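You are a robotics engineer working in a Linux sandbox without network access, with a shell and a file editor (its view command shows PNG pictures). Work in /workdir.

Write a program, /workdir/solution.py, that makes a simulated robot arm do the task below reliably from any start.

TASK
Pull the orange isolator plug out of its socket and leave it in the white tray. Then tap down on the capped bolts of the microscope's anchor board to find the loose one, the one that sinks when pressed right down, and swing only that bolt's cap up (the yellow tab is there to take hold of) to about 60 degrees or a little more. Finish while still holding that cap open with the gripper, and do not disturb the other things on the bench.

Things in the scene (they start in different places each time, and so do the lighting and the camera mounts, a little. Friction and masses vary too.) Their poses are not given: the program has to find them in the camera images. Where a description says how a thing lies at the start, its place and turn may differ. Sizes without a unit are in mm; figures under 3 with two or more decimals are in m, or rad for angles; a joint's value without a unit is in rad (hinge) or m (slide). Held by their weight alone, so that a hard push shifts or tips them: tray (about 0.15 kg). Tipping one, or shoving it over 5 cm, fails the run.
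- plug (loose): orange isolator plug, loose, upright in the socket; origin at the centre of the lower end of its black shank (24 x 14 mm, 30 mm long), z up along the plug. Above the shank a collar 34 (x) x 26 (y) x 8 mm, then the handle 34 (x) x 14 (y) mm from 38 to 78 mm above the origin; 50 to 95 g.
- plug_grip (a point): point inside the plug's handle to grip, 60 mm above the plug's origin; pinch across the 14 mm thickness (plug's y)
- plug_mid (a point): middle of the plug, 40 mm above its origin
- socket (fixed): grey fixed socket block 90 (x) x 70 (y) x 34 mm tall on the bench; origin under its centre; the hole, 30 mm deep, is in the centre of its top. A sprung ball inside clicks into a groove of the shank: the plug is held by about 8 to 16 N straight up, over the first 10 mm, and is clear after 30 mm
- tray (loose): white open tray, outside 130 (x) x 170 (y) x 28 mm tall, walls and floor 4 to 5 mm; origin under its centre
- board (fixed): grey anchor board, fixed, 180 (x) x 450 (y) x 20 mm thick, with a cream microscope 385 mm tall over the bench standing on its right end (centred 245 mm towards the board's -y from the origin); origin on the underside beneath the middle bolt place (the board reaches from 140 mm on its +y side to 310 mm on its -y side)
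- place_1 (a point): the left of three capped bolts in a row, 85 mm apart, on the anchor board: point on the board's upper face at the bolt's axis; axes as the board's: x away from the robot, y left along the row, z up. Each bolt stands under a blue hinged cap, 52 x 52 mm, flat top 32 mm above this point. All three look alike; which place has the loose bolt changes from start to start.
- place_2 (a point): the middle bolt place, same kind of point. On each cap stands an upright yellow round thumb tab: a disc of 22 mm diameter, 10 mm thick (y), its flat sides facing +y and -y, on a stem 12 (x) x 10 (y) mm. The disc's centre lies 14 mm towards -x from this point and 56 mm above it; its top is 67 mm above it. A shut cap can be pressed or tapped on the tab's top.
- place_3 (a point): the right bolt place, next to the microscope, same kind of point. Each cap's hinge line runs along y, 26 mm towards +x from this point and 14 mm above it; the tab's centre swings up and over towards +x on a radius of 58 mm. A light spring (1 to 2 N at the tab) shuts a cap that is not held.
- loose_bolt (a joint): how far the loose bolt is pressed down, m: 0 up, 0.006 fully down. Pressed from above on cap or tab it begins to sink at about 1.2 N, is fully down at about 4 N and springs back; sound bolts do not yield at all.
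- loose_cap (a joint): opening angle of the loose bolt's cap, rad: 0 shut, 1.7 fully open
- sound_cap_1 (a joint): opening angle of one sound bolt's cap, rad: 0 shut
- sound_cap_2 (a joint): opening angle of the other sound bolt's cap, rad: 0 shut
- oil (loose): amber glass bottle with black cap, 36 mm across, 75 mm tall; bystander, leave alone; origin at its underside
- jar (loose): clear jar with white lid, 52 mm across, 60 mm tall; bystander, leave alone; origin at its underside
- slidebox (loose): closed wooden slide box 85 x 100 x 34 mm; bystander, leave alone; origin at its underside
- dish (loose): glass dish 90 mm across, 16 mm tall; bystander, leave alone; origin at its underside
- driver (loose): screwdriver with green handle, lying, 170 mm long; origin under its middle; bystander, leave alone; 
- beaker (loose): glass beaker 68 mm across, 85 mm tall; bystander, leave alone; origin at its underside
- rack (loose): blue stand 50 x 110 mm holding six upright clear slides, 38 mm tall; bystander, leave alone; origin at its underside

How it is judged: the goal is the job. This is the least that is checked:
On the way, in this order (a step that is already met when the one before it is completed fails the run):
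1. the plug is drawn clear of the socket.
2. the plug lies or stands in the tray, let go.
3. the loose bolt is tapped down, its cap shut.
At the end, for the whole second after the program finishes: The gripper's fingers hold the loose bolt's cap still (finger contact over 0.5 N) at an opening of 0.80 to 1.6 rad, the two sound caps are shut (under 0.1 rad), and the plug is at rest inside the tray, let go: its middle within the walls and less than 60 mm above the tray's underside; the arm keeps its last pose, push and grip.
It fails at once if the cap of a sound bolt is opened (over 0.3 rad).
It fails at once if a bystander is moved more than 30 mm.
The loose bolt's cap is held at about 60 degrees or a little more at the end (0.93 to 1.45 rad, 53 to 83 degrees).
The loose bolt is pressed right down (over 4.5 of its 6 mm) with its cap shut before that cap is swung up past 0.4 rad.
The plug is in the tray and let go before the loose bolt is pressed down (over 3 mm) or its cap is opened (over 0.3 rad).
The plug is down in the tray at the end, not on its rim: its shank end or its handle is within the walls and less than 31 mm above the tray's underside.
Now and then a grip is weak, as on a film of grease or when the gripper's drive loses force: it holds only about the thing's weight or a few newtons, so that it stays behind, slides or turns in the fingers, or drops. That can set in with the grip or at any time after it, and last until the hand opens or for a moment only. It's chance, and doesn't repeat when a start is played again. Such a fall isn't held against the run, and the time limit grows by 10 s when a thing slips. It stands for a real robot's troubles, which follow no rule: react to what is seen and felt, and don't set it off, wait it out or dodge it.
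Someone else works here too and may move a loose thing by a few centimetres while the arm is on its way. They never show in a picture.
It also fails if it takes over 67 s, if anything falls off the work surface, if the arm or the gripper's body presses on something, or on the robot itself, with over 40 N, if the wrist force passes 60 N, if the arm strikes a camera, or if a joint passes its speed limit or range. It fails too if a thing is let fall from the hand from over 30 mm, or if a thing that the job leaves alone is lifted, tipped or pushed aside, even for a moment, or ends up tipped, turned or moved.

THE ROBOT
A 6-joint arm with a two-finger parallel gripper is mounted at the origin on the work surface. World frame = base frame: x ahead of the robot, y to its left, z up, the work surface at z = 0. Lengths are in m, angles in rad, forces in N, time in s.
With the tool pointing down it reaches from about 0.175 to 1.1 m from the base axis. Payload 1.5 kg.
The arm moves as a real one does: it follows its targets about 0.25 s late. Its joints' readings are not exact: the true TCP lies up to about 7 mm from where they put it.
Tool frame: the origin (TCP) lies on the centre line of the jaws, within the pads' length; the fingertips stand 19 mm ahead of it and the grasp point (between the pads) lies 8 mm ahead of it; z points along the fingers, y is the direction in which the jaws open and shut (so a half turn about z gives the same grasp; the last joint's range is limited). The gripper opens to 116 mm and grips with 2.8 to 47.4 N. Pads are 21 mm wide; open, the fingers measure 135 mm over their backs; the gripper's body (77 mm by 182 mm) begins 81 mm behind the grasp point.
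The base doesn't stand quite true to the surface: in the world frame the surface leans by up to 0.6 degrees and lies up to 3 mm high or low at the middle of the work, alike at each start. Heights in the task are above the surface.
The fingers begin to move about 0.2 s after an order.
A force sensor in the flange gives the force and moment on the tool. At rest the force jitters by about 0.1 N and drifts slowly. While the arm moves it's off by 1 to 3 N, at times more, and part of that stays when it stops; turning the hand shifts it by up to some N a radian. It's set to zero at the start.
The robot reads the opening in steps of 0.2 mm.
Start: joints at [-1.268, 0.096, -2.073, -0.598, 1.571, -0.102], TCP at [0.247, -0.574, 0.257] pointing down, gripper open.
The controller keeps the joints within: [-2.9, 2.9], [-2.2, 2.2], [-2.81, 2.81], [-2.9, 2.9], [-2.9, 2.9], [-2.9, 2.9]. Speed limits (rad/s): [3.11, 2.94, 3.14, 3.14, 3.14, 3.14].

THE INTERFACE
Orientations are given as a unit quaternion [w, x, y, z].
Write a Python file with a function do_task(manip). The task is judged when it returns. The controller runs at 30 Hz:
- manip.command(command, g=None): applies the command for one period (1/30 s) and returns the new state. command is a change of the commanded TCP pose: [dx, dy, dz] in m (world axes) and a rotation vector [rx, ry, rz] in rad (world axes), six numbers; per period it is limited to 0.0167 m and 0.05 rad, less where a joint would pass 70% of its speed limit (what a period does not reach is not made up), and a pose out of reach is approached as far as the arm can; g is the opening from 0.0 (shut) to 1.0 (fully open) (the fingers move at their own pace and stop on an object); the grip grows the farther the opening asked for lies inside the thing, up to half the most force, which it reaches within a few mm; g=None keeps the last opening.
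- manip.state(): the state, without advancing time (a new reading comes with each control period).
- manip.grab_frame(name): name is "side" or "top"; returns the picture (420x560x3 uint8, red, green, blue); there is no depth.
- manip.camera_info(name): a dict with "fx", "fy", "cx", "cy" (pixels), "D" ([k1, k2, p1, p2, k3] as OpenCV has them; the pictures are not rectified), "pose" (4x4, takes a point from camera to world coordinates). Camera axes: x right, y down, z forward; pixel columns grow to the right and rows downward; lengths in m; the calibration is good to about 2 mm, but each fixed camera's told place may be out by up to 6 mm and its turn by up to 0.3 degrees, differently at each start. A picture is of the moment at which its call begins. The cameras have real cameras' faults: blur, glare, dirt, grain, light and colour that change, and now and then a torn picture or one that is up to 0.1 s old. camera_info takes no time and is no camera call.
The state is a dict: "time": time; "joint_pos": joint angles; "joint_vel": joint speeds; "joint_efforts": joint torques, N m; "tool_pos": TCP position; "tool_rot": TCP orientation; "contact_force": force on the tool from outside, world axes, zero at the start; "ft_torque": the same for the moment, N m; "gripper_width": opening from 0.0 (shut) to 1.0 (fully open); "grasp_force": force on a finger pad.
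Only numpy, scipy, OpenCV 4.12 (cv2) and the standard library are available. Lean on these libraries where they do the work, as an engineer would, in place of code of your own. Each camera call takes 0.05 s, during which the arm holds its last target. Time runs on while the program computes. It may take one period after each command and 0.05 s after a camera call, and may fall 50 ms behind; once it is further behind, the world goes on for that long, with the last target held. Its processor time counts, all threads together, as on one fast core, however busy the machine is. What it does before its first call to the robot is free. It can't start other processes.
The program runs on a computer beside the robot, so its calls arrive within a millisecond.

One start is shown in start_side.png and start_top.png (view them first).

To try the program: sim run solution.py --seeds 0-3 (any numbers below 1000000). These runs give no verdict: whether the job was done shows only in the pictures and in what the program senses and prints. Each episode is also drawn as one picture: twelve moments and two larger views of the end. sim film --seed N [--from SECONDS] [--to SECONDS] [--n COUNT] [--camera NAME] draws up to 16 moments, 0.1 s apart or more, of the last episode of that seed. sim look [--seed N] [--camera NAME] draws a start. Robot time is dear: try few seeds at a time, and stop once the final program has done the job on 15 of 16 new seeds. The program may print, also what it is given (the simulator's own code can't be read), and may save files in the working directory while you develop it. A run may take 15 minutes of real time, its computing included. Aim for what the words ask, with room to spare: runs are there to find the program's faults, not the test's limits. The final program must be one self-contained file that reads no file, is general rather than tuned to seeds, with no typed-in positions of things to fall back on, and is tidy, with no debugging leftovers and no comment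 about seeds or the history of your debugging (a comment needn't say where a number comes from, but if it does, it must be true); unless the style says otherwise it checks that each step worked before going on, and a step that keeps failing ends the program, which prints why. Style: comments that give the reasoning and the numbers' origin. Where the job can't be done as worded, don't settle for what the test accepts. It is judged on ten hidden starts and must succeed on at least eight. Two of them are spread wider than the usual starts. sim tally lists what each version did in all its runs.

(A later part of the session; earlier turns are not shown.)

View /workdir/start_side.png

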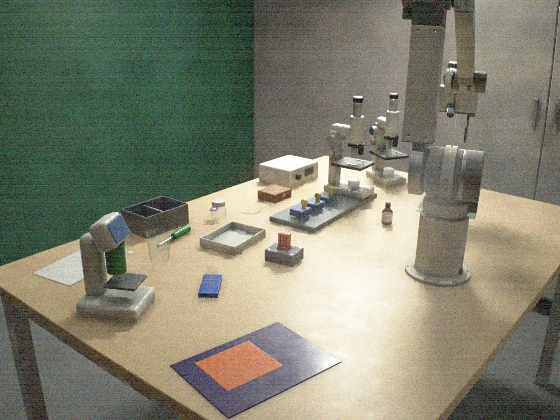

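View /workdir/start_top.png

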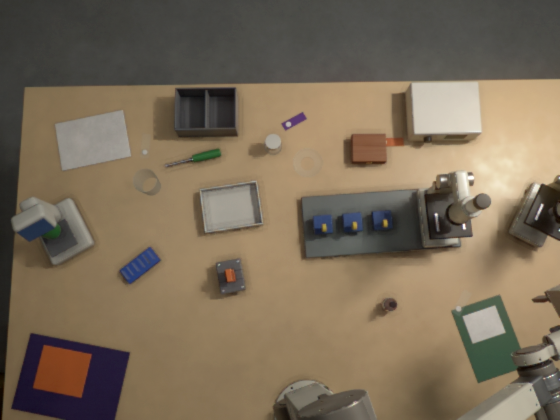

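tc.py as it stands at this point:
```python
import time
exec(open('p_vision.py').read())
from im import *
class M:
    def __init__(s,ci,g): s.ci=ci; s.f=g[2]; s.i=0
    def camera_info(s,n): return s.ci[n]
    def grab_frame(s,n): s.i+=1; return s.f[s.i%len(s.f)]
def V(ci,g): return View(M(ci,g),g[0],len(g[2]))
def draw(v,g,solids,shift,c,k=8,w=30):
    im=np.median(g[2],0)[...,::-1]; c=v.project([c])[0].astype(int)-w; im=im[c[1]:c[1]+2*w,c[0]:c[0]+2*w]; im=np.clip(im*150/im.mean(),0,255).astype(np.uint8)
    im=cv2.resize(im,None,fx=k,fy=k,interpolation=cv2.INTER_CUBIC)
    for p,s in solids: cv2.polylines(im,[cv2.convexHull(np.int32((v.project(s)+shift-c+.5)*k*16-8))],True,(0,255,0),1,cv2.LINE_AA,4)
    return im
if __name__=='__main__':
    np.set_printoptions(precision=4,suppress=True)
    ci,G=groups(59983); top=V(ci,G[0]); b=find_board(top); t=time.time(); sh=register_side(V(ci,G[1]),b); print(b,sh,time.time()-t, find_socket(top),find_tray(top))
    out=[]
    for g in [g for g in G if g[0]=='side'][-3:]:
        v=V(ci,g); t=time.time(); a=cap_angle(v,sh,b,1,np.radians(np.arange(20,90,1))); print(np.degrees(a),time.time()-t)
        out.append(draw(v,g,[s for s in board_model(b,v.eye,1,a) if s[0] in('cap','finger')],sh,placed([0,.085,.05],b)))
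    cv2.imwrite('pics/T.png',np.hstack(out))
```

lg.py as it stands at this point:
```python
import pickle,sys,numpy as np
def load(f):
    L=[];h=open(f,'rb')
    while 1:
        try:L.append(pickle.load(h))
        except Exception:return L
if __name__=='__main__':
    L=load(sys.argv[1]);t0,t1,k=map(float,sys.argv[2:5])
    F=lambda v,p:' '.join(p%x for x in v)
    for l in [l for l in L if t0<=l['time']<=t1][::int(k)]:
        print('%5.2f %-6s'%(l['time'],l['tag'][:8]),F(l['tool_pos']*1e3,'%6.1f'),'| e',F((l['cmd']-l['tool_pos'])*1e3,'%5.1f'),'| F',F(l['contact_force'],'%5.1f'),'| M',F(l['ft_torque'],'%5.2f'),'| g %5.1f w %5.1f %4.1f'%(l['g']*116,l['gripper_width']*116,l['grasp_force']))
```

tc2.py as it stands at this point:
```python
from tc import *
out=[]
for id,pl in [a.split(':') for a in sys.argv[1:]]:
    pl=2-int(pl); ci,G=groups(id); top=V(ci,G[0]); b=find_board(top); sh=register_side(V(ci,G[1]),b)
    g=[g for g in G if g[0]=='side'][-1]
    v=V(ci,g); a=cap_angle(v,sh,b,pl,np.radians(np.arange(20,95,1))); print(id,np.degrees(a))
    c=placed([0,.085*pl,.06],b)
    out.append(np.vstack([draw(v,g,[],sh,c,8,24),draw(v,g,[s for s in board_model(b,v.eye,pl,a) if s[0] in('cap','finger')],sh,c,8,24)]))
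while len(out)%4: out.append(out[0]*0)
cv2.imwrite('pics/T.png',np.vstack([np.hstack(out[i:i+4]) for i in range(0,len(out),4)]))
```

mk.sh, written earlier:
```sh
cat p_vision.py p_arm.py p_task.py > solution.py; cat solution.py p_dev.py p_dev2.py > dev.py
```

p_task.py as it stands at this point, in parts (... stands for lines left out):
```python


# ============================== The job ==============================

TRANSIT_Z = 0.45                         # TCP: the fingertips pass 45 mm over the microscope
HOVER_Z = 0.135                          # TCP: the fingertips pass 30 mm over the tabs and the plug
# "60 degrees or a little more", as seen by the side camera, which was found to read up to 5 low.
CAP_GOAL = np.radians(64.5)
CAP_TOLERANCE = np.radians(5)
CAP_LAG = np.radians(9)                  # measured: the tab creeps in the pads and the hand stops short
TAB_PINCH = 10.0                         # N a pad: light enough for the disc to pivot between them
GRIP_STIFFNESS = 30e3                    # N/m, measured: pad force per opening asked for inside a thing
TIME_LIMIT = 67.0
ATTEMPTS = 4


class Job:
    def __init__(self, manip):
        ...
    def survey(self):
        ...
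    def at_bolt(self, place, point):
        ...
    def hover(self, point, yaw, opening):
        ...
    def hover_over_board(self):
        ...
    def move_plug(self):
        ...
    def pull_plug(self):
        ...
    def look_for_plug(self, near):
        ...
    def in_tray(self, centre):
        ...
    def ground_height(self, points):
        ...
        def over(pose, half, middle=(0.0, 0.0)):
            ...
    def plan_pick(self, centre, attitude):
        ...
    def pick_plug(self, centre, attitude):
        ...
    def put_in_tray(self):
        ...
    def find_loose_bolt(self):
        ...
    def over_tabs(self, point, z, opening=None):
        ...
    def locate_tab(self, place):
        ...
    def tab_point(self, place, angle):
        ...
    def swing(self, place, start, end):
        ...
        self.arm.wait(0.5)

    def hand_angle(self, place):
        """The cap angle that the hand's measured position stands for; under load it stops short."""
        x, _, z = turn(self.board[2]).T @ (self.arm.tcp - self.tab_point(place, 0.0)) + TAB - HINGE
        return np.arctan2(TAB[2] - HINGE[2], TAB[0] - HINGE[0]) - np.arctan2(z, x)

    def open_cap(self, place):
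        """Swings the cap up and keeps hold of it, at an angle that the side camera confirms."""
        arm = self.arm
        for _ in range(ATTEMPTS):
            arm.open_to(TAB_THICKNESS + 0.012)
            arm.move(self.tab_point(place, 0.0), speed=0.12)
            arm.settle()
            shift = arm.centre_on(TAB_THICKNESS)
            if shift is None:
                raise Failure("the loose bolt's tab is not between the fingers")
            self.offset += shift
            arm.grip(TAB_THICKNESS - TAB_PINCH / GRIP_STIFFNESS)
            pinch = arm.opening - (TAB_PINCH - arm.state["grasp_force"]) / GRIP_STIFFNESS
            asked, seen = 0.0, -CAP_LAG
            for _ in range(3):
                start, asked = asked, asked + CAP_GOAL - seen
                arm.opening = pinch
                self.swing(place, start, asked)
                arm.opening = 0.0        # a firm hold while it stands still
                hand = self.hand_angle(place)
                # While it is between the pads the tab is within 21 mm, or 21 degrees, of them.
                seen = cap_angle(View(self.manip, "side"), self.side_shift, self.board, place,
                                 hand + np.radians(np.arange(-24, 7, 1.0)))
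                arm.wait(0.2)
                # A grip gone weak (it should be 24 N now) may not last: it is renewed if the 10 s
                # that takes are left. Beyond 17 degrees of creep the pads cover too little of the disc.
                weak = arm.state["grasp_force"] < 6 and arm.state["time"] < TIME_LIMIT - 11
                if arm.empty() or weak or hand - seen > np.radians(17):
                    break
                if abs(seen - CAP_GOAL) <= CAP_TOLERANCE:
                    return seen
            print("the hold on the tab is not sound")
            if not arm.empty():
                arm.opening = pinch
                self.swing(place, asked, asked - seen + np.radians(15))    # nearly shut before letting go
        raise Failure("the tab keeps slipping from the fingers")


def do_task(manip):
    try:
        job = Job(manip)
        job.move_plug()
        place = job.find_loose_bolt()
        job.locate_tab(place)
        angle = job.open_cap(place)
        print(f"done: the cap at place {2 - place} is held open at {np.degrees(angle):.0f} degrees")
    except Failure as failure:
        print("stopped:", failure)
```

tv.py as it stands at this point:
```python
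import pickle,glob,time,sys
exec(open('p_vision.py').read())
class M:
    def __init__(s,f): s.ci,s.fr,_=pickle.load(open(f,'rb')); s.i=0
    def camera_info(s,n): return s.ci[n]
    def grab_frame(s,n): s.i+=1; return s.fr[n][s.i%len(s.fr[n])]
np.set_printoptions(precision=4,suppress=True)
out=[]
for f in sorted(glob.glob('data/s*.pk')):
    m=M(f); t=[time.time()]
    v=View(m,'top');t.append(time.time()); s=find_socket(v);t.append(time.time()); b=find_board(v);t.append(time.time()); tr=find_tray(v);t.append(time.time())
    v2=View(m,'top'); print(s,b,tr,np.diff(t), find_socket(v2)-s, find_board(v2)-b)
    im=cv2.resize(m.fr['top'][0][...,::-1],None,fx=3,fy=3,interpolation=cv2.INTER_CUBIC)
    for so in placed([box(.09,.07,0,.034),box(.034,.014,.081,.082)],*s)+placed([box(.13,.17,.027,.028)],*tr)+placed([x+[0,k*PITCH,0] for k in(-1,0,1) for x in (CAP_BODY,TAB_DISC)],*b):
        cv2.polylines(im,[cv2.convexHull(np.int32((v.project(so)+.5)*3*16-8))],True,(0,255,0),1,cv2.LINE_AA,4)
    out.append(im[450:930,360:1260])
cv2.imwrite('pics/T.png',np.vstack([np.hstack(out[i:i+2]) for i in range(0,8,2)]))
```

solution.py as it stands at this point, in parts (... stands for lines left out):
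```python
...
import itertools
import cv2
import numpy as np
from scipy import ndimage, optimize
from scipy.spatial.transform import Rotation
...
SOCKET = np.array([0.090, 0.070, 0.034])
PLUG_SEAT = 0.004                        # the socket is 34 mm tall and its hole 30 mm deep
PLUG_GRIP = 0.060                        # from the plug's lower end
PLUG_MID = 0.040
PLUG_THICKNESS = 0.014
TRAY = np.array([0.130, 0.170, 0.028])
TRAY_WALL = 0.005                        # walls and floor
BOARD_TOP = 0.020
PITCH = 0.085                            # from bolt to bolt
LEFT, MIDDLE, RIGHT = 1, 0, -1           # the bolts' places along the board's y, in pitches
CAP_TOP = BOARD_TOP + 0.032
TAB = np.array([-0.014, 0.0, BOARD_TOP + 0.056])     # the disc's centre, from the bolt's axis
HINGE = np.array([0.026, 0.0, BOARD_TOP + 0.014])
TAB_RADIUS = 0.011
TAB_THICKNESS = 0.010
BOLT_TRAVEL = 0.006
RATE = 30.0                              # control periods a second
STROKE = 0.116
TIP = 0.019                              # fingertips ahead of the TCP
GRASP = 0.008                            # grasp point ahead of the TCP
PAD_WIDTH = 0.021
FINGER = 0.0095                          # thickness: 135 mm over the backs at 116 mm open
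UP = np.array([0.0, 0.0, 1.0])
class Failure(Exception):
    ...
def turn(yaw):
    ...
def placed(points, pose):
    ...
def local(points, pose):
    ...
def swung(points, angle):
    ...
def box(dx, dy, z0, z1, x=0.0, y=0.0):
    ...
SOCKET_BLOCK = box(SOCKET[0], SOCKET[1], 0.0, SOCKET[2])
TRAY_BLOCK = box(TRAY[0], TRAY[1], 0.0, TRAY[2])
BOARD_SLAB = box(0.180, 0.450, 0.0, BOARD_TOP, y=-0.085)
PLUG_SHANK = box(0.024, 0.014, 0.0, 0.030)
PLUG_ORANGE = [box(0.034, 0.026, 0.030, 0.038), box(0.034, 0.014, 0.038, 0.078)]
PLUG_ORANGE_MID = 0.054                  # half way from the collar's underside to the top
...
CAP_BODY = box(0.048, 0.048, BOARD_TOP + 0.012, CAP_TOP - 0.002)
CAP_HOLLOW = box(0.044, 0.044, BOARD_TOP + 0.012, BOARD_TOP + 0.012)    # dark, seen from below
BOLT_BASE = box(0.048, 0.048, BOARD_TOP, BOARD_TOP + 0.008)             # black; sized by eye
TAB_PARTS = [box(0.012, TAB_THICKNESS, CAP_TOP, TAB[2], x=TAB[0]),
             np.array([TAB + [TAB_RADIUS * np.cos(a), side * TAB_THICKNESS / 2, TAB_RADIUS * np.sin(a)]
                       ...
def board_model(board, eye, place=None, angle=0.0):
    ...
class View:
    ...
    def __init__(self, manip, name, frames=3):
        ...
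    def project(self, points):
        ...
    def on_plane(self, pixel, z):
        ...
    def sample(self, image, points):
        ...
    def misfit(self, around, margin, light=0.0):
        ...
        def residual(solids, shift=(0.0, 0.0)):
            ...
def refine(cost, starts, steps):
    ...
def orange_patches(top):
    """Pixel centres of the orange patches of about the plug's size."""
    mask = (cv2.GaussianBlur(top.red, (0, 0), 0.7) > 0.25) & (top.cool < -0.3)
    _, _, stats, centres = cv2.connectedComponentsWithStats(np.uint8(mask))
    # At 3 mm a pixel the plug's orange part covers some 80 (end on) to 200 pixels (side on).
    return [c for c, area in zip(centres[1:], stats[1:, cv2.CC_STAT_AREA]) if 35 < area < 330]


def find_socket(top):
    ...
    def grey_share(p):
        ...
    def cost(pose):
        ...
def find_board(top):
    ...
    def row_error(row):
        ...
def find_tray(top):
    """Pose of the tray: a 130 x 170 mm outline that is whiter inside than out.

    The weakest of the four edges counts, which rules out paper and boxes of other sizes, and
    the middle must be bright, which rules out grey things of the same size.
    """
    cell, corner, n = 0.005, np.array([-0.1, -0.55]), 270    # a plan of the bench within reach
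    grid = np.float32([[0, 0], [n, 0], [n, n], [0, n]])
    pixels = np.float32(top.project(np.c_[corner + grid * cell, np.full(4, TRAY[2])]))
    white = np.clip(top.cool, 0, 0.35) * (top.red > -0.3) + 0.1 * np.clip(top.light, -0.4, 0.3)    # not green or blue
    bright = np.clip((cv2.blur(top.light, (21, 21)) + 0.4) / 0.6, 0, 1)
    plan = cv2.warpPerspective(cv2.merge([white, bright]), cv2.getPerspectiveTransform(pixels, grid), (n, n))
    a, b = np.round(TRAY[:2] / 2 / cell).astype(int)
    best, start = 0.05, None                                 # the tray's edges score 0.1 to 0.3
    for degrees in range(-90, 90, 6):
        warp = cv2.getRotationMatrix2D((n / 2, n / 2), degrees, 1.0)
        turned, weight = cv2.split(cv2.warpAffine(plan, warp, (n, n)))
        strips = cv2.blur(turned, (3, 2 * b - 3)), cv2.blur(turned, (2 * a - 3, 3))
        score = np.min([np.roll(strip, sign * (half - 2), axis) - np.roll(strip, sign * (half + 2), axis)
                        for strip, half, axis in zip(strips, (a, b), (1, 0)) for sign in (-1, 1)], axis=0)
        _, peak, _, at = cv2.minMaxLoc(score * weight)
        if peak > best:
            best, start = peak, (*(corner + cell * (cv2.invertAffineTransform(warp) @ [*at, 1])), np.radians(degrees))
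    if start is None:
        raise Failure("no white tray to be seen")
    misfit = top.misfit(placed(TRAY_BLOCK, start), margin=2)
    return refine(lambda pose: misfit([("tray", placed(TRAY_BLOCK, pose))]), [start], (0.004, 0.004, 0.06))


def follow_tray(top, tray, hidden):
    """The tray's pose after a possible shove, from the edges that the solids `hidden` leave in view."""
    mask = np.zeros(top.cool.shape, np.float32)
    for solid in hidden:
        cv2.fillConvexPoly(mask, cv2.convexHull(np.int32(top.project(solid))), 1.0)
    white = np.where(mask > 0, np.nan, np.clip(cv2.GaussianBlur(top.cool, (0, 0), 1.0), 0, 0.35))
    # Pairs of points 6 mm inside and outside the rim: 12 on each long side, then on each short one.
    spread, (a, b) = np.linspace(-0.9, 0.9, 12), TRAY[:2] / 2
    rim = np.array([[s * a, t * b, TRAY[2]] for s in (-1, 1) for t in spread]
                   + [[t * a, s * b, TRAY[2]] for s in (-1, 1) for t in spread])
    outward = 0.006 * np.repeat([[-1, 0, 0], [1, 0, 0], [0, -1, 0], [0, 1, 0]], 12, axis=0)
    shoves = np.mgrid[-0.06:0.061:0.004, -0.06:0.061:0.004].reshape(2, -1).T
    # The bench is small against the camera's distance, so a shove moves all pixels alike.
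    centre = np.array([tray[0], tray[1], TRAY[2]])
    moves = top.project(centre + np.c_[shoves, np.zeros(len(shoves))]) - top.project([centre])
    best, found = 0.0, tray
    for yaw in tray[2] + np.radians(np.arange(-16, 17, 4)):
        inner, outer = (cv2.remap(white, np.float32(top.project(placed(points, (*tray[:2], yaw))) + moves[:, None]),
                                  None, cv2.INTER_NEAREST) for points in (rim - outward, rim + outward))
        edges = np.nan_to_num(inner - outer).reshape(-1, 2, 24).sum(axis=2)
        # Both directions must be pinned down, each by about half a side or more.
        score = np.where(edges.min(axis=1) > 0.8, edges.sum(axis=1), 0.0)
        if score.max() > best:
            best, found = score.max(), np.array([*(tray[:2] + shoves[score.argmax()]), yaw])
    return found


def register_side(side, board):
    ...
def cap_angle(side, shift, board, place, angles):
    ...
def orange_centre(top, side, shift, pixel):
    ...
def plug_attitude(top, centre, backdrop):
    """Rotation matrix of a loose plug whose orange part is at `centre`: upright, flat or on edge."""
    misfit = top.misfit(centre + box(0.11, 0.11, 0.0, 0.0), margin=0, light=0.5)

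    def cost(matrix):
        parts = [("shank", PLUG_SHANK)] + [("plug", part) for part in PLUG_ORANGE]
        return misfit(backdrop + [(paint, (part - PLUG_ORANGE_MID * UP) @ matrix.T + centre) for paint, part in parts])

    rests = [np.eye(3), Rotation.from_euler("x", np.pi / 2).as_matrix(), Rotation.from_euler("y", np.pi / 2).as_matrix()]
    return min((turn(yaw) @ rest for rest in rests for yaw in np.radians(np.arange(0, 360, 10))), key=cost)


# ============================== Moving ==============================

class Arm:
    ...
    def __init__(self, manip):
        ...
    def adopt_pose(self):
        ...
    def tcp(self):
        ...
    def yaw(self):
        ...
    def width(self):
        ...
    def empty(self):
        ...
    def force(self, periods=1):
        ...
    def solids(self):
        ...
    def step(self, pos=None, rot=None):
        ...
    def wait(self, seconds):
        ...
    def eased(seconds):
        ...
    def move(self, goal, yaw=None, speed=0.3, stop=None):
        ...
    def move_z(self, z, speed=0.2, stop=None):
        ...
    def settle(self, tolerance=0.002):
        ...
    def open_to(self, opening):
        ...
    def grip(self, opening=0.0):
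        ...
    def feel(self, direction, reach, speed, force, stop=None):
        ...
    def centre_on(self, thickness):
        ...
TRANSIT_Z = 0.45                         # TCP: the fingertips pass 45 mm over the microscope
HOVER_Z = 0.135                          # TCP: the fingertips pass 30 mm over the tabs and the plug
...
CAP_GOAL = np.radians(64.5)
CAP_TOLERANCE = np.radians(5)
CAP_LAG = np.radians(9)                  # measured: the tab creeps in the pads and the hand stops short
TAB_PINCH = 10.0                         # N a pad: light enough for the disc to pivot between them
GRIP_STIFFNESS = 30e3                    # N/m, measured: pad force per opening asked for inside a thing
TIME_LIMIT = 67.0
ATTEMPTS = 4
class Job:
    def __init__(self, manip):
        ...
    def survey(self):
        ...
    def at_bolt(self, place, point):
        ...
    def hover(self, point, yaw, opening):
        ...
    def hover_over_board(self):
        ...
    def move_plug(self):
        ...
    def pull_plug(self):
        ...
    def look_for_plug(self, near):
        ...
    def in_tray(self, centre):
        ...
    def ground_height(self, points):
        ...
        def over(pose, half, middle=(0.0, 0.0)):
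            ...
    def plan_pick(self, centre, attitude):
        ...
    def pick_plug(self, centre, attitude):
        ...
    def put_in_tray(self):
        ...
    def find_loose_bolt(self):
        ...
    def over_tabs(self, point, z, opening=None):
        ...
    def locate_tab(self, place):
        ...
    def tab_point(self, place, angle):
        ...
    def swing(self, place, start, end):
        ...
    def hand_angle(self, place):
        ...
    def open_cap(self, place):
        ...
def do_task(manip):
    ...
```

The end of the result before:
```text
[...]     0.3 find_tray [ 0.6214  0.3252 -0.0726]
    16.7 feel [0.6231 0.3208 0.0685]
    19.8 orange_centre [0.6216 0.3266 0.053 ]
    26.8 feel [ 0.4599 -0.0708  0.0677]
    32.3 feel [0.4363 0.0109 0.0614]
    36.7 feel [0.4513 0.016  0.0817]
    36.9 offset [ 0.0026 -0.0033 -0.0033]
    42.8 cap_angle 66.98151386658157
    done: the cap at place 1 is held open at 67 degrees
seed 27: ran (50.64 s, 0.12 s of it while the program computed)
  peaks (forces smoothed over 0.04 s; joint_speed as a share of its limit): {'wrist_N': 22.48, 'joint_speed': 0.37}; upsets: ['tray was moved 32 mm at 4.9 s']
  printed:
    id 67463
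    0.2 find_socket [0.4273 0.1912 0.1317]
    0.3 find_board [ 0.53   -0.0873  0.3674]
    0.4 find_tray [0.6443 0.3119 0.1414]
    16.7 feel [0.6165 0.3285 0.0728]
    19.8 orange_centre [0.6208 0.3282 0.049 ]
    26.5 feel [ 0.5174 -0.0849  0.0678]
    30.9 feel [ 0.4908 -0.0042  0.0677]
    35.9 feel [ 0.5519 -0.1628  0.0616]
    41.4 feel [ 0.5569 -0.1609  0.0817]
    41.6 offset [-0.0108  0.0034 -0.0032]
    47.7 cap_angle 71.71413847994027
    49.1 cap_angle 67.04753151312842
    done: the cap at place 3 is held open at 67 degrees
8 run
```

```bash
cd /workdir; cat > tc4.py <<'E'
import tc
from tc import *
from lg import load
D=[]
for id,pl in (('69500',0),('69865',-1),('60963',-1),('66029',1),('57733',-1),('64925',1),('57781',-1),('58164',1),('69603',0),('69016',1),('67463',-1)):
    ci,G=groups(id); b=find_board(V(ci,G[0])); s0=V(ci,G[1]); sh=register_side(s0,b); L=load('logs/%s.log'%id)
    S=[g for i,g in enumerate(G) if g[0]=='side' and i>2 and not (G[i-1][0]=='top' and g[3]-G[i-1][3]<.5)]
    p0=[l for l in L if l['tag']=='swing'][0]['cmd']; r=[]
    for g in S:
        x,_,z=turn(b[2]).T@(g[1]['tool_pos']-p0)+TAB-HINGE; h=np.degrees(np.arctan2(.042,-.04)-np.arctan2(z,x)); v=V(ci,g); r.append((h,v))
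    D.append((id,b,pl,sh,r,s0))
def ca(side, shift, board, place, angles,light,margin):
    sweep = np.vstack([swung(CAP_BODY, angle) for angle in (0.0, 0.8, 1.5)]) + [0.0, place * PITCH, 0.0]
    misfit = side.misfit(placed(sweep, board), margin=margin,light=light)
    return min(angles, key=lambda angle: misfit(board_model(board, side.eye, place, angle), shift))
A=np.radians(np.arange(40,95,1.))
for id,b,pl,sh,r,s0 in D:
    pts=[s0.project([placed(swung(np.array([-.026,0,CAP_TOP]),a)+[0,pl*PITCH,0],b)])[0] for a in np.radians([60,70])]
    print(id,'yaw %.2f px/10deg %.2f'%(b[2],np.linalg.norm(pts[0]-pts[1])),' '.join('%.0f:'%h+'/'.join('%+.0f'%(np.degrees(ca(v,sh,b,pl,A,l,m))-h) for l,m in((0,7),(.5,7),(1,4))) for h,v in r))
E
python3 tc4.py; python3 tc2.py 69500:2 69865:3 64925:1 57781:3 58164:1 69603:2 69016:1 67463:3
```

View /workdir/pics/T.png

```text
69500 yaw -0.48 px/10deg 1.52 69:-11/-11/-11 74:-14/-16/-13 80:-19/-19/-19 69:-9/-11/-11
69865 yaw -0.34 px/10deg 1.78 69:-5/-8/-8
60963 yaw -0.16 px/10deg 2.11 67:-8/-9/-9 76:-11/-13/-13
66029 yaw -0.32 px/10deg 1.73 67:-4/-5/-5
57733 yaw -0.39 px/10deg 1.83 71:-8/-10/-10
64925 yaw -0.02 px/10deg 2.27 71:-7/-7/-7
57781 yaw 0.15 px/10deg 2.44 73:-4/-8/-8
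58164 yaw 0.18 px/10deg 2.70 73:-7/-8/-8
69603 yaw 0.25 px/10deg 2.68 73:-4/-6/-6
69016 yaw 0.32 px/10deg 2.90 73:-6/-8/-8
67463 yaw 0.37 px/10deg 2.65 73:-1/-3/-4 68:-1/-3/-5
69500 59.99999999999999
69865 64.0
64925 64.0
57781 69.0
58164 66.0
69603 69.0
69016 67.0
67463 67.0
```

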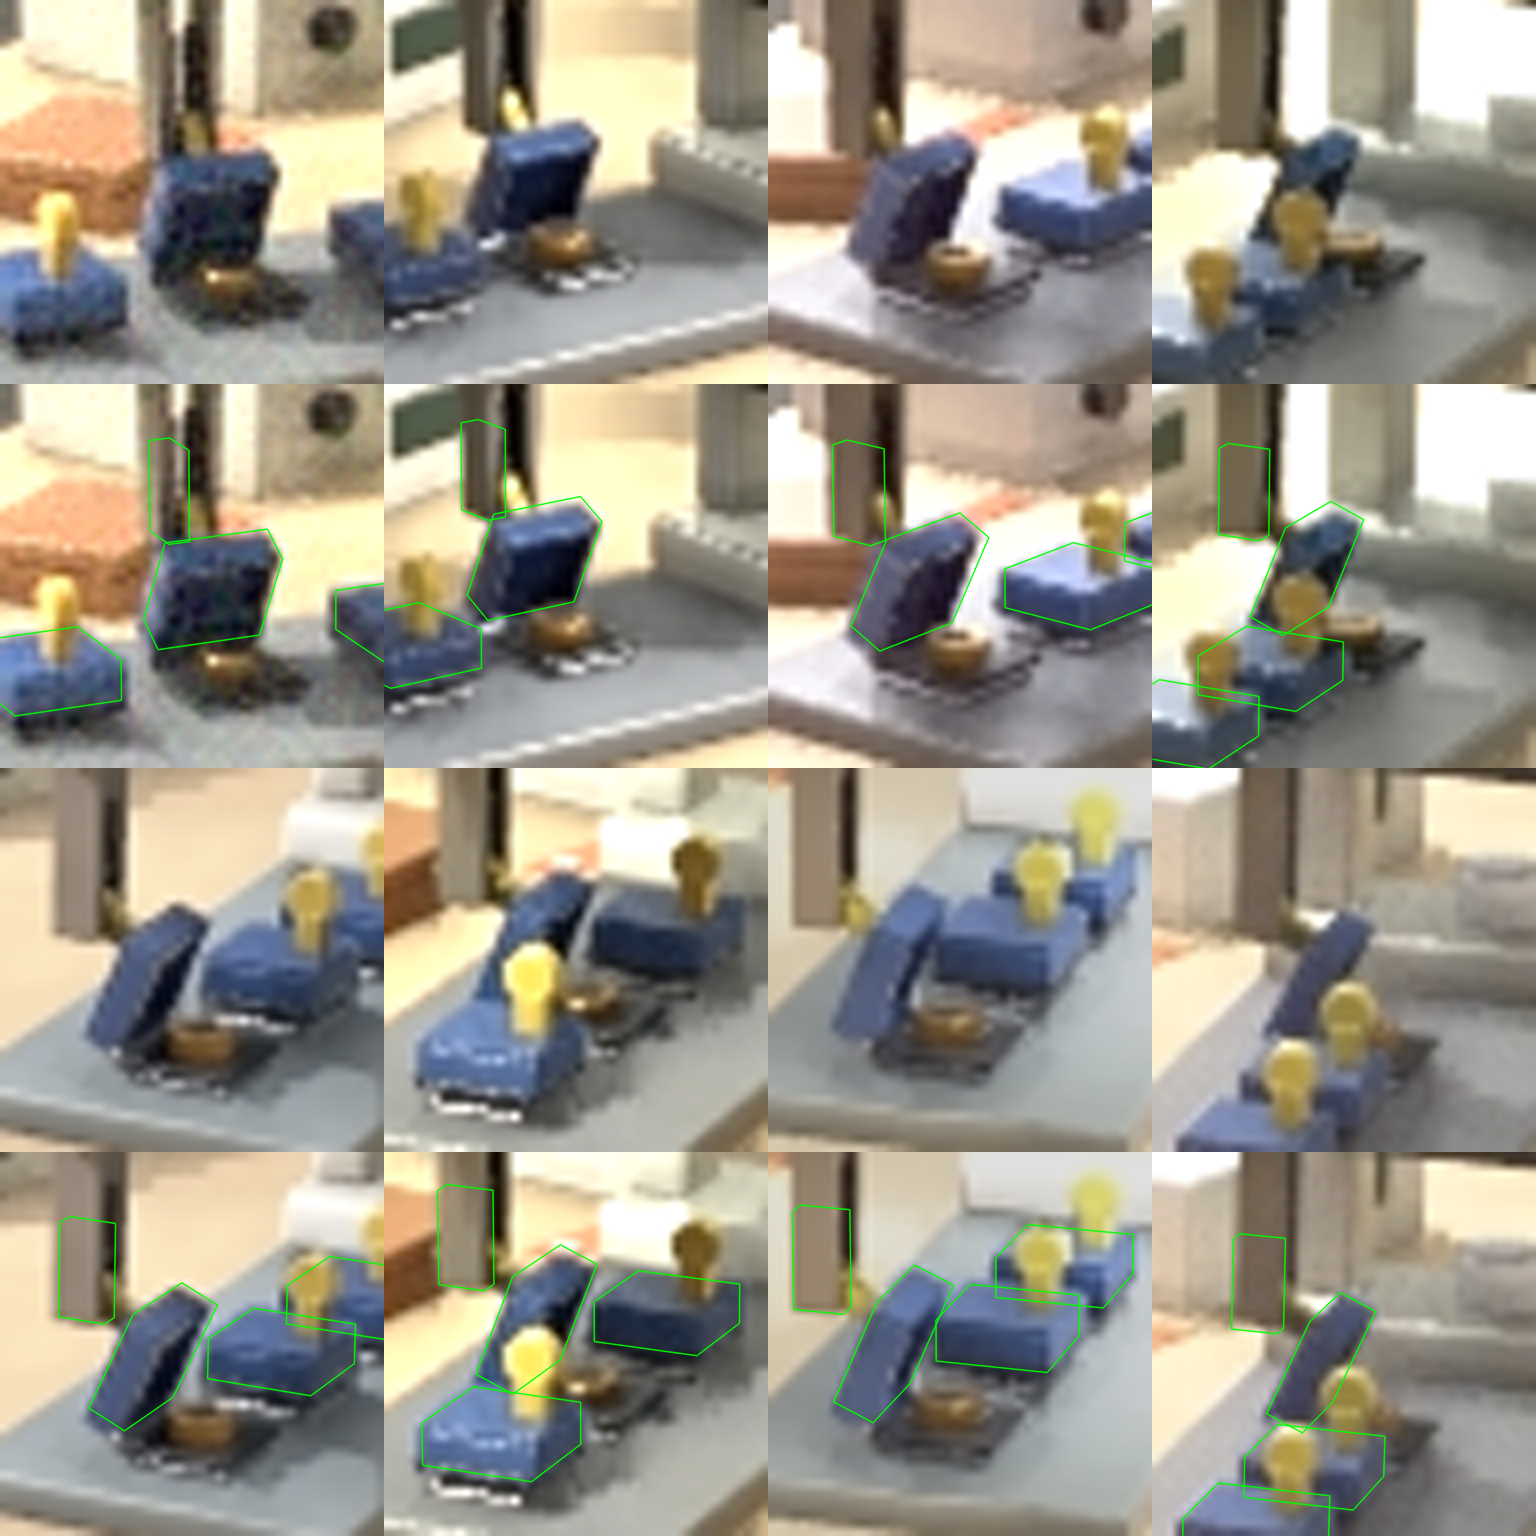

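```bash
cd /workdir; python3 - <<'E'
s=open('p_task.py').read()
i=s.index('# "60 degrees or'); j=s.index("TAB_PINCH = 10")
s=s[:i]+'''CAP_GOAL = np.radians(66)                # "60 degrees or a little more"
CAP_TOLERANCE = np.radians(3)
TAB_CREEP = np.radians(3)                # measured: how far the pivoting tab falls behind the pads
'''+s[j:]
i=s.index("    def open_cap"); j=s.index("def do_task")
s=s[:i]+'''    def pinch_tab(self, place):
        """Takes a light hold of the shut cap's tab; returns the opening to ask for to keep it."""
        arm = self.arm
        arm.open_to(TAB_THICKNESS + 0.012)
        arm.move(self.tab_point(place, 0.0), speed=0.12)
        arm.settle()
        shift = arm.centre_on(TAB_THICKNESS)
        if shift is None:
            raise Failure("the loose bolt's tab is not between the fingers")
        self.offset += shift
        arm.grip(TAB_THICKNESS - TAB_PINCH / GRIP_STIFFNESS)
        return arm.opening - (TAB_PINCH - arm.state["grasp_force"]) / GRIP_STIFFNESS

    def open_cap(self, place):
        """Swings the cap up and keeps hold of it; returns its angle.

        The hand's position gives the angle unless the tab has slipped. The side camera sees a
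        slip, but reads over 10 degrees low at times when the cap faces it. Steering by their
        mean leaves the cap near the goal whichever of the two is wrong.
        """
        arm = self.arm
        for _ in range(ATTEMPTS):
            pinch = self.pinch_tab(place)
            asked, angle = 0.0, -2 * TAB_CREEP           # the hand stops about as much short again
            for _ in range(4):
                start, asked = asked, asked + CAP_GOAL - angle
                arm.opening = pinch
                self.swing(place, start, asked)
                arm.opening = 0.0                        # a firm hold while it stands still
                hand = self.hand_angle(place)
                # While it is between the pads the tab is within 21 mm, or 21 degrees, of them.
                seen = cap_angle(View(self.manip, "side"), self.side_shift, self.board, place,
                                 hand + np.radians(np.arange(-24, 7, 1.0)))
                angle = (hand - TAB_CREEP + seen) / 2
                arm.wait(0.2)
                # A grip gone weak (it should be 24 N now) or a disc that is mostly out of the pads
                # may not last: the hold is renewed if the 10 s that takes are left.
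                doubtful = arm.state["grasp_force"] < 6 or hand - seen > np.radians(17)
                if arm.empty() or (doubtful and arm.state["time"] < TIME_LIMIT - 12):
                    break
                if abs(angle - CAP_GOAL) <= CAP_TOLERANCE:
                    return angle
            print("the hold on the tab is not sound")
            if not arm.empty():
                arm.opening = pinch
                self.swing(place, asked, asked - seen + np.radians(15))    # nearly shut before letting go
        raise Failure("the tab keeps slipping from the fingers")


'''+s[j:]
open('p_task.py','w').write(s)
E
sh mk.sh
cat > p_x.py <<'E'

_S={'t':None}
_sw=Job.swing
def _sw2(s,p,a,b):
    if _S['t'] is None: _S['t']=s.arm.state['time']+T0
    return _sw(s,p,a,b)
Job.swing=_sw2
def _hook(w,g):
    if _S['t'] is not None and 0<w.m.state()['time']-_S['t']<DUR: return .0108/.116
    return g
E
(cat dev.py p_x.py; echo "T0=1.5;DUR=.3") > exp.py; sim run exp.py --seeds 21-21 | tail -22;  (cat dev.py p_x.py; echo "T0=1.5;DUR=.06") > exp.py; sim run exp.py --seeds 22-22 | tail -12
```

```text
    0.2 find_socket [ 0.34    0.2649 -0.0609]
    0.2 find_board [ 0.5923 -0.0422 -0.4775]
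    0.3 find_tray [ 0.5498  0.2549 -0.0189]
    0.5 register_side [4.3477 1.752 ]
    8.7 centre_on [-0.0006 -0.0096  0.    ]
    11.3 follow_tray [ 0.5498  0.2549 -0.0189]
    15.9 feel [0.5494 0.2448 0.073 ]
    18.4 follow_tray [ 0.5498  0.2549 -0.0189]
    18.6 orange_centre [0.553  0.2548 0.054 ]
    22.2 centre_on [-0.0013 -0.0026  0.    ]
    26.1 feel [ 0.5807 -0.0496  0.0617]
    29.7 feel [0.6234 0.024  0.0679]
    35.3 feel [ 0.5879 -0.0534  0.0819]
    35.6 offset [-0.0109 -0.0075 -0.0031]
    37.7 centre_on [-0. -0.  0.]
    41.3 hand_angle 1.1742150178219968
    41.5 cap_angle 58.27756476207916
    42.6 hand_angle 1.2545722768216498
    42.8 cap_angle 60.88169655599893
    done: the cap at place 2 is held open at 65 degrees
seed 21 drawn, picture: /workdir/pics/film_33_21.png
1 run
    19.7 orange_centre [0.6389 0.2475 0.054 ]
    23.5 centre_on [-0.0004  0.0023 -0.    ]
    26.5 feel [ 0.4555 -0.1731  0.0675]
    32.0 feel [ 0.4438 -0.0886  0.0615]
    36.9 feel [ 0.4543 -0.0866  0.0815]
    37.2 offset [-0.0041  0.0013 -0.0035]
    39.2 centre_on [-0.  0. -0.]
    42.9 hand_angle 1.2486753821517267
    43.0 cap_angle 65.54382937917914
    done: the cap at place 1 is held open at 67 degrees
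seed 22 drawn, picture: /workdir/pics/film_34_22.png
1 run
```

```bash
cd /workdir; sed -i 's/.0108/.014/' p_x.py; cat >> p_x.py <<'E'
def _real(manip):
    job=Job(manip); arm=job.arm
    arm.move_z(TRANSIT_Z,.45); job.offset=np.array([-0.0041,0.0013,-0.0035])
    job.hover(job.at_bolt(1,TAB),job.board[2],.03); print(np.degrees(job.open_cap(1)))
E
for d in .4 .1 .14; do (cat dev.py p_x.py; echo "T0=1.9;DUR=$d") > exp.py; sim run exp.py --seeds 22-22 | grep -v -e find_ -e regis -e drawn; done
```

```text
seed 22: ran (17.56 s, 0.09 s of it while the program computed)
  peaks (forces smoothed over 0.04 s; joint_speed as a share of its limit): {'wrist_N': 16.01, 'joint_speed': 0.38}
  printed:
    id 58164
    4.2 offset [-0.0041  0.0013 -0.0035]
    6.7 centre_on [-0.  0. -0.]
    9.4 hand_angle 1.0790909531023916
    9.5 cap_angle 58.82735732351648
    the hold on the tab is not sound
    12.3 centre_on [-0.  0. -0.]
    15.9 hand_angle 1.2480105428490944
    16.1 cap_angle 65.50573689308389
    67.00573689308389
1 run
seed 22: ran (17.55 s, 0.08 s of it while the program computed)
  peaks (forces smoothed over 0.04 s; joint_speed as a share of its limit): {'wrist_N': 15.98, 'joint_speed': 0.38}
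  printed:
    id 58164
    4.2 offset [-0.0041  0.0013 -0.0035]
    6.7 centre_on [-0.  0. -0.]
    9.4 hand_angle 1.0790900490221844
    9.5 cap_angle 59.82730552353627
    the hold on the tab is not sound
    12.3 centre_on [-0.  0. -0.]
    15.9 hand_angle 1.2481438185376796
    16.1 cap_angle 65.51337302755152
    67.01337302755152
1 run
seed 22: ran (17.56 s, 0.09 s of it while the program computed)
  peaks (forces smoothed over 0.04 s; joint_speed as a share of its limit): {'wrist_N': 16.0, 'joint_speed': 0.38}
  printed:
    id 58164
    4.2 offset [-0.0041  0.0013 -0.0035]
    6.7 centre_on [-0.  0. -0.]
    9.4 hand_angle 1.079090792243463
    9.5 cap_angle 59.827348106978775
    the hold on the tab is not sound
    12.3 centre_on [-0.  0. -0.]
    15.9 hand_angle 1.2482057165684497
    16.1 cap_angle 65.51691952347483
    67.01691952347483
1 run
```

```bash
cd /workdir; sed -n '/= The job =/,$p' solution.py; awk 'length>118{print FILENAME":"FNR": "length}' solution.py; python3 -m pyflakes solution.py 2>&1 | head -3
```

```text
# ============================== The job ==============================

TRANSIT_Z = 0.45                         # TCP: the fingertips pass 45 mm over the microscope
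HOVER_Z = 0.135                          # TCP: the fingertips pass 30 mm over the tabs and the plug
CAP_GOAL = np.radians(66)                # "60 degrees or a little more"
CAP_TOLERANCE = np.radians(3)
TAB_CREEP = np.radians(3)                # measured: how far the pivoting tab falls behind the pads
TAB_PINCH = 10.0                         # N a pad: light enough for the disc to pivot between them
GRIP_STIFFNESS = 30e3                    # N/m, measured: pad force per opening asked for inside a thing
TIME_LIMIT = 67.0
ATTEMPTS = 4


class Job:
    def __init__(self, manip):
        self.manip = manip
        self.arm = Arm(manip)
        # What is added to a place seen by the top camera to get the TCP reading for it, as far
        # as touch has shown it.
        self.offset = np.zeros(3)
        self.grip_z = 0.0                # TCP height at which the plug was last gripped
        self.overhang = np.zeros(3)      # from the fingers to the held plug's middle, horizontally
        self.survey()

    def survey(self):
        """Finds the socket, the board and the tray while the arm is still out of the way."""
        for attempt in range(ATTEMPTS):
            top = View(self.manip, "top", frames=5)
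            try:
                self.socket, self.board, self.tray = find_socket(top), find_board(top), find_tray(top)
                break
            except Failure:
                if attempt == ATTEMPTS - 1:
                    raise
        self.side_shift = register_side(View(self.manip, "side"), self.board)
        plug = top.project([placed((PLUG_SEAT + PLUG_ORANGE_MID) * UP, self.socket)])[0]
        self.other_orange = [c for c in orange_patches(top) if np.linalg.norm(c - plug) > 8]

    def at_bolt(self, place, point):
        """The TCP reading for a point given from a bolt's axis."""
        return placed(np.asarray(point) + [0.0, place * PITCH, 0.0], self.board) + self.offset

    def hover(self, point, yaw, opening):
        """Goes over `point`, clear of everything but the microscopes, with the jaws set."""
        arm = self.arm
        if arm.pos[2] < HOVER_Z:
            arm.move_z(HOVER_Z)
            arm.settle(0.02)
        arm.opening = opening
        # A half turn gives the same grasp; staying near the arm's heading keeps the last joint in range.
        heading = np.arctan2(point[1], point[0])
        arm.move([point[0], point[1], arm.pos[2]], heading + (yaw - heading + np.pi / 2) % np.pi - np.pi / 2, 0.45)
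        if arm.pos[2] > HOVER_Z:
            arm.move_z(HOVER_Z, 0.45)
        arm.open_to(opening)
        arm.settle(0.008)

    def hover_over_board(self):
        self.hover(self.at_bolt(MIDDLE, TAB), self.board[2], TAB_THICKNESS + 0.04)    # room for 20 mm of error

    # ---- The plug ----

    def move_plug(self):
        """Gets the plug into the tray, from wherever it is after a slip; ends over the middle bolt."""
        self.arm.move_z(TRANSIT_Z, 0.45)
        self.pull_plug()
        for attempt in range(1, ATTEMPTS + 1):
            if not self.arm.empty():
                self.put_in_tray()
            last_held = self.arm.tcp
            # From over the middle bolt the arm hides neither the socket nor the tray.
            self.hover_over_board()
            top, centre = self.look_for_plug(last_held)
            if self.in_tray(centre):
                return
            if attempt == ATTEMPTS:
                raise Failure("the plug keeps slipping from the fingers")
            attitude = plug_attitude(top, centre, [("board", placed(BOARD_SLAB, self.board)),
                                                   ("tray", placed(TRAY_BLOCK, self.tray)),
                                                   ("socket", placed(SOCKET_BLOCK, self.socket))])
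            # Standing on top of the socket, its orange part would be 88 mm up instead of 58.
            if attitude[2, 2] > 0.5 and centre[2] < 0.07 and np.linalg.norm(centre[:2] - self.socket[:2]) < 0.012:
                print("the plug has stayed in its socket")
                self.pull_plug()
            else:
                print("the plug has dropped outside the tray")
                self.pick_plug(centre, attitude)

    def pull_plug(self):
        """Draws the plug straight up out of the socket."""
        arm = self.arm
        grip = placed((PLUG_SEAT + PLUG_GRIP + GRASP) * UP, self.socket) + self.offset
        self.hover(grip, self.socket[2], PLUG_THICKNESS + 0.042)     # room for 21 mm of error a side
        arm.move(grip, speed=0.15)
        arm.settle()
        shift = arm.centre_on(PLUG_THICKNESS)
        if shift is not None:
            self.offset += shift
        arm.grip()
        # 30 mm frees it, and 35 more allow for its sliding down the pads as far as it can.
        arm.move_z(grip[2] + 0.065, 0.06, stop=arm.empty)
        self.grip_z, self.overhang = grip[2], np.zeros(3)

    def look_for_plug(self, near):
        """The top view and the centre of the plug's orange part; brings the tray's pose up to date."""
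        for _ in range(ATTEMPTS):
            top = View(self.manip, "top")
            # It is the nearest new orange patch; one over 0.25 m away is taken for something else.
            patches = {np.linalg.norm(top.on_plane(c, 0.03)[:2] - near[:2]): c for c in orange_patches(top)
                       if all(np.linalg.norm(c - other) > 5 for other in self.other_orange)}
            if patches and min(patches) < 0.25:
                self.tray = follow_tray(top, self.tray, self.arm.solids())
                return top, orange_centre(top, View(self.manip, "side"), self.side_shift, patches[min(patches)])
            # The arm may be hiding it: draw back towards the base and look again.
            radius = np.linalg.norm(self.arm.pos[:2])
            self.arm.move([*self.arm.pos[:2] * max(radius - 0.1, 0.25) / radius, HOVER_Z])
            self.arm.settle(0.01)
        raise Failure("the plug is nowhere to be seen")

    def in_tray(self, centre):
        """Whether the plug is down in the tray: 20 mm inside the walls it cannot rest on the rim alone."""
        return bool(np.all(np.abs(local(centre, self.tray)[:2]) < TRAY[:2] / 2 - TRAY_WALL - 0.02))

    def ground_height(self, points):
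        """Height of the tallest of socket, tray and board under any of these points."""
        def over(pose, half, middle=(0.0, 0.0)):
            return np.all(np.abs(local(points, pose)[:, :2] - middle) < half, axis=1)

        tray = over(self.tray, TRAY[:2] / 2)
        wall = tray & ~over(self.tray, TRAY[:2] / 2 - TRAY_WALL)
        board = over(self.board, np.ptp(BOARD_SLAB, axis=0)[:2] / 2, BOARD_SLAB.mean(axis=0)[:2])
        return np.max([SOCKET[2] * over(self.socket, SOCKET[:2] / 2), TRAY[2] * wall, TRAY_WALL * tray, BOARD_TOP * board])

    def plan_pick(self, centre, attitude):
        """(point, yaw, opening, ground height) of the first grasp whose fingers have room beside the plug."""
        across, thin, axis = attitude.T
        if axis[2] > 0.5:                # standing: across the handle's thickness, else its width
            grasps = [(centre, thin, PLUG_THICKNESS), (centre, across, 0.034)]
        else:                            # lying: across the handle, else the shank, else end to end
            side = np.cross(axis, UP)
            grasps = [(centre + (along - PLUG_ORANGE_MID) * axis, side, 0.034) for along in (0.052, 0.066, 0.018)]
            grasps.append((centre + (0.039 - PLUG_ORANGE_MID) * axis, axis, 0.078))
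        plans = []
        for point, jaws, size in grasps:
            yaw, opening = np.arctan2(-jaws[0], jaws[1]), size + 0.024
            # Both fingers' footprints, with 4 mm to spare.
            footprint = [[x, sign * (opening / 2 + y), 0.0] for sign in (-1, 1)
                         for x in np.linspace(-1, 1, 8) * (PAD_WIDTH / 2 + 0.004)
                         for y in np.linspace(-0.004, FINGER + 0.004, 6)]
            plans.append((point, yaw, opening, self.ground_height(placed(footprint, (*point[:2], yaw)))))
        return min(plans, key=lambda plan: max(plan[3], centre[2] - 0.008))

    def pick_plug(self, centre, attitude):
        """Picks the dropped plug up."""
        arm = self.arm
        point, yaw, opening, ground = self.plan_pick(centre, attitude)
        self.hover(point + self.offset, yaw, opening)
        # The fingertips go by touch from above the plug's upper side to 14 mm below its centre.
        start = max(ground + 0.012, centre[2] + 0.015)
        arm.move_z(start + TIP)
        arm.settle(0.003)
        if arm.feel(-UP, start - centre[2] + 0.016, 0.01, 3.0) is not None:
            arm.move_z(arm.pos[2] + 0.001)
        arm.grip()
        self.grip_z = arm.tcp[2]
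        self.overhang = (centre + (PLUG_MID - PLUG_ORANGE_MID) * attitude[:, 2] - point) * [1, 1, 0]
        arm.move_z(self.grip_z + 0.06, 0.12, stop=arm.empty)

    def put_in_tray(self):
        """Sets the held plug down in the middle of the tray and lets go; gives up if it is dropped."""
        arm = self.arm
        # Someone may have moved the tray since the survey.
        arm.wait(0.2)
        self.tray = follow_tray(View(self.manip, "top"), self.tray, arm.solids())
        x, y = self.tray[:2] + (self.offset - self.overhang)[:2]
        arm.move([x, y, arm.pos[2]], speed=0.25, stop=arm.empty)
        # The plug was lifted from about the height of the tray's floor, but it may now hang up
        # to 30 mm lower in the fingers: the floor is felt for from there.
        arm.move_z(self.grip_z + 0.033, 0.15, stop=arm.empty)
        arm.settle(0.004)
        if arm.empty():
            return
        touched = arm.feel(-UP, arm.pos[2] - TIP + 0.01, 0.013, 3.0, stop=arm.empty)
        if touched is None and not arm.empty():
            raise Failure("the tray's floor was not felt")
        if touched is not None:
            arm.wait(0.1)
            arm.open_to(min(arm.width + 0.02, STROKE))

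    # ---- The bolts ----

    def find_loose_bolt(self):
        """Taps the caps; returns the place of the one that stops 6 mm lower than a sound one.

        The open fingers straddle the tab and press on the cap's flat top, so the height does
        not depend on where they land, and a push there cannot open the cap.
        """
        arm = self.arm
        spot = np.array([TAB[0] / 2, 0.0, CAP_TOP + TIP])
        self.hover_over_board()
        # The fingertips stop 12 mm over the cap, for the bench's and the arm's height errors. The
        # pads are then beside the tab's disc, and pinching it shows where the row lies along y.
        arm.move(self.at_bolt(MIDDLE, TAB + [0.003, 0.0, GRASP - 0.001]), speed=0.15)
        arm.settle()
        shift = arm.centre_on(TAB_THICKNESS)
        if shift is None:
            raise Failure("the middle cap's tab is not between the fingers")
        self.offset += shift
        arm.opening = TAB_THICKNESS + 0.016
        stops = {}
        for place in (MIDDLE, LEFT, RIGHT):              # the one next to the microscope last
            if stops:
                # The first stop may be the low one; after two alike the height is known.
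                clearance = 0.004 + (BOLT_TRAVEL if len(stops) == 1 else 0.0)
                self.over_tabs(self.at_bolt(place, spot), max(stops.values()) + clearance)
            contact = arm.feel(-UP, 0.035, 0.006, 8.0)   # twice the 4 N that takes it right down
            if contact is None:
                raise Failure("no cap was felt under the fingers")
            stops[place] = contact[2]
            if np.ptp(list(stops.values())) > 0.6 * BOLT_TRAVEL:
                self.offset[2] = max(stops.values()) - spot[2]
                return min(stops, key=stops.get)
        raise Failure("none of the three bolts sinks")

    def over_tabs(self, point, z, opening=None):
        """Hops over the tabs to `point` at TCP height z, setting the jaws on the way."""
        arm = self.arm
        arm.move_z(0.122 + self.offset[2], 0.25)         # fingertips 16 mm over the tabs
        arm.settle(0.012)
        arm.opening = arm.opening if opening is None else opening
        arm.move([point[0], point[1], arm.pos[2]])
        arm.open_to(arm.opening)
        arm.settle(0.006)
        arm.move_z(z, 0.15)
        arm.settle()

    # ---- The cap ----

    def locate_tab(self, place):
        """Finds the tab along x with the shut fingers, from behind, where a push shuts the cap."""
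        arm = self.arm
        forward = turn(self.board[2])[:, 0]
        touching = self.at_bolt(place, TAB + [TAB_RADIUS + PAD_WIDTH / 2, 0.0, GRASP])
        self.over_tabs(touching + 0.018 * forward, touching[2], opening=0.0)
        contact = arm.feel(-forward, 0.04, 0.009, 3.5)
        if contact is None:
            raise Failure("the loose bolt's tab was not felt")
        self.offset += forward * ((contact - touching) @ forward)
        arm.move(arm.pos + 0.003 * forward)

    def tab_point(self, place, angle):
        """The TCP for holding the tab at a cap angle.

        The pads sit 2 mm short of the disc's centre, which is the way it creeps, and 1 mm high,
        off the stem, so that the round disc alone pivots between them.
        """
        return self.at_bolt(place, swung(TAB, angle) + [-0.002, 0.0, GRASP + 0.001])

    def swing(self, place, start, end):
        """Takes the hand along the tab's arc, at 30 degrees a second on average."""
        for u in self.arm.eased(0.3 + abs(end - start) / np.radians(30)):
            if self.arm.empty():
                return
            self.arm.step(self.tab_point(place, start + u * (end - start)))
        self.arm.wait(0.5)

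    def hand_angle(self, place):
        """The cap angle that the hand's measured position stands for; under load it stops short."""
        x, _, z = turn(self.board[2]).T @ (self.arm.tcp - self.tab_point(place, 0.0)) + TAB - HINGE
        return np.arctan2(TAB[2] - HINGE[2], TAB[0] - HINGE[0]) - np.arctan2(z, x)

    def pinch_tab(self, place):
        """Takes a light hold of the shut cap's tab; returns the opening to ask for to keep it."""
        arm = self.arm
        arm.open_to(TAB_THICKNESS + 0.012)
        arm.move(self.tab_point(place, 0.0), speed=0.12)
        arm.settle()
        shift = arm.centre_on(TAB_THICKNESS)
        if shift is None:
            raise Failure("the loose bolt's tab is not between the fingers")
        self.offset += shift
        arm.grip(TAB_THICKNESS - TAB_PINCH / GRIP_STIFFNESS)
        return arm.opening - (TAB_PINCH - arm.state["grasp_force"]) / GRIP_STIFFNESS

    def open_cap(self, place):
        """Swings the cap up and keeps hold of it; returns its angle.

        The hand's position gives the angle unless the tab has slipped. The side camera sees a
        slip, but reads over 10 degrees low at times when the cap faces it. Steering by their
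        mean leaves the cap near the goal whichever of the two is wrong.
        """
        arm = self.arm
        for _ in range(ATTEMPTS):
            pinch = self.pinch_tab(place)
            asked, angle = 0.0, -2 * TAB_CREEP           # the hand stops about as much short again
            for _ in range(4):
                start, asked = asked, asked + CAP_GOAL - angle
                arm.opening = pinch
                self.swing(place, start, asked)
                arm.opening = 0.0                        # a firm hold while it stands still
                hand = self.hand_angle(place)
                # While it is between the pads the tab is within 21 mm, or 21 degrees, of them.
                seen = cap_angle(View(self.manip, "side"), self.side_shift, self.board, place,
                                 hand + np.radians(np.arange(-24, 7, 1.0)))
                angle = (hand - TAB_CREEP + seen) / 2
                arm.wait(0.2)
                # A grip gone weak (it should be 24 N now) or a disc that is mostly out of the pads
                # may not last: the hold is renewed if the 10 s that takes are left.
                doubtful = arm.state["grasp_force"] < 6 or hand - seen > np.radians(17)
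                if arm.empty() or (doubtful and arm.state["time"] < TIME_LIMIT - 12):
                    break
                if abs(angle - CAP_GOAL) <= CAP_TOLERANCE:
                    return angle
            print("the hold on the tab is not sound")
            if not arm.empty():
                arm.opening = pinch
                self.swing(place, asked, asked - seen + np.radians(15))    # nearly shut before letting go
        raise Failure("the tab keeps slipping from the fingers")


def do_task(manip):
    try:
        job = Job(manip)
        job.move_plug()
        place = job.find_loose_bolt()
        job.locate_tab(place)
        angle = job.open_cap(place)
        print(f"done: the cap at place {2 - place} is held open at {np.degrees(angle):.0f} degrees")
    except Failure as failure:
        print("stopped:", failure)
solution.py:332: 119
solution.py:334: 121
solution.py:624: 123
```

```bash
cd /workdir; python3 - <<'E'
def rep(f,*P):
    s=open(f).read()
    for a,b in P:
        assert s.count(a)==1,a
        s=s.replace(a,b)
    open(f,'w').write(s)
rep('p_vision.py',("The bench is small against","The tray is small against"),("some 80 (end on)","some 100 (end on)"),
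("    white = np.clip(top.cool, 0, 0.35) * (top.red > -0.3) + 0.1 * np.clip(top.light, -0.4, 0.3)    # not green or blue\n",
 "    neutral = top.red > -0.3                                 # green and blue things are cool too\n    white = np.clip(top.cool, 0, 0.35) * neutral + 0.1 * np.clip(top.light, -0.4, 0.3)\n"),
("            best, start = peak, (*(corner + cell * (cv2.invertAffineTransform(warp) @ [*at, 1])), np.radians(degrees))\n",
 "            x, y = corner + cell * (cv2.invertAffineTransform(warp) @ [*at, 1])\n            best, start = peak, (x, y, np.radians(degrees))\n"),
("        return misfit(backdrop + [(paint, (part - PLUG_ORANGE_MID * UP) @ matrix.T + centre) for paint, part in parts])\n",
 "        return misfit(backdrop + [(paint, (part - PLUG_ORANGE_MID * UP) @ matrix.T + centre)\n                                  for paint, part in parts])\n"),
('    rests = [np.eye(3), Rotation.from_euler("x", np.pi / 2).as_matrix(), Rotation.from_euler("y", np.pi / 2).as_matrix()]\n',
 '    rests = [np.eye(3)] + [Rotation.from_euler(axis, np.pi / 2).as_matrix() for axis in "xy"]\n'))
rep('p_task.py',("to 14 mm below its centre","to about 14 mm below its centre"),
("TRAY[2] * wall, TRAY_WALL * tray, BOARD_TOP * board])","TRAY[2] * wall,\n                       TRAY_WALL * tray, BOARD_TOP * board])"),
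("at 30 degrees a second on average","at about 30 degrees a second"))
E
sh mk.sh; sim run solution.py --seeds 100-107 | grep -v drawn
```

```text
seed 100: ran (45.79 s, 0.11 s of it while the program computed)
  peaks (forces smoothed over 0.04 s; joint_speed as a share of its limit): {'wrist_N': 19.29, 'joint_speed': 0.34}
  printed:
    done: the cap at place 1 is held open at 68 degrees
seed 101: ran (55.73 s, 0.06 s of it while the program computed)
  peaks (forces smoothed over 0.04 s; joint_speed as a share of its limit): {'wrist_N': 17.45, 'joint_speed': 0.45}
  printed:
    the plug has stayed in its socket
    done: the cap at place 2 is held open at 66 degrees
seed 102: ran (50.58 s)
  peaks (forces smoothed over 0.04 s; joint_speed as a share of its limit): {'wrist_N': 20.17, 'joint_speed': 0.39}; upsets: ['tray was moved 26 mm at 5.9 s']
  printed:
    done: the cap at place 3 is held open at 65 degrees
seed 103: ran (42.82 s, 0.08 s of it while the program computed)
  peaks (forces smoothed over 0.04 s; joint_speed as a share of its limit): {'wrist_N': 17.9, 'joint_speed': 0.42}; upsets: ['tray was moved 18 mm at 5.6 s']
  printed:
    done: the cap at place 2 is held open at 68 degrees
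seed 104: ran (49.64 s, 0.09 s of it while the program computed)
  peaks (forces smoothed over 0.04 s; joint_speed as a share of its limit): {'wrist_N': 22.52, 'joint_speed': 0.46}
  printed:
    done: the cap at place 3 is held open at 64 degrees
seed 105: ran (31.03 s, 0.08 s of it while the program computed)
  peaks (forces smoothed over 0.04 s; joint_speed as a share of its limit): {'wrist_N': 10.17, 'joint_speed': 0.33}; upsets: ['tray was moved 29 mm at 5.2 s']
  printed:
    stopped: the arm does not reach its target
seed 106: ran (59.93 s, 0.09 s of it while the program computed)
  peaks (forces smoothed over 0.04 s; joint_speed as a share of its limit): {'wrist_N': 24.08, 'joint_speed': 0.53}
  printed:
    the plug has stayed in its socket
    done: the cap at place 3 is held open at 69 degrees
seed 107: ran (44.78 s, 0.81 s of it while the program computed)
  peaks (forces smoothed over 0.04 s; joint_speed as a share of its limit): {'wrist_N': 20.1, 'joint_speed': 0.33}
  printed:
    done: the cap at place 2 is held open at 65 degrees
8 run
```

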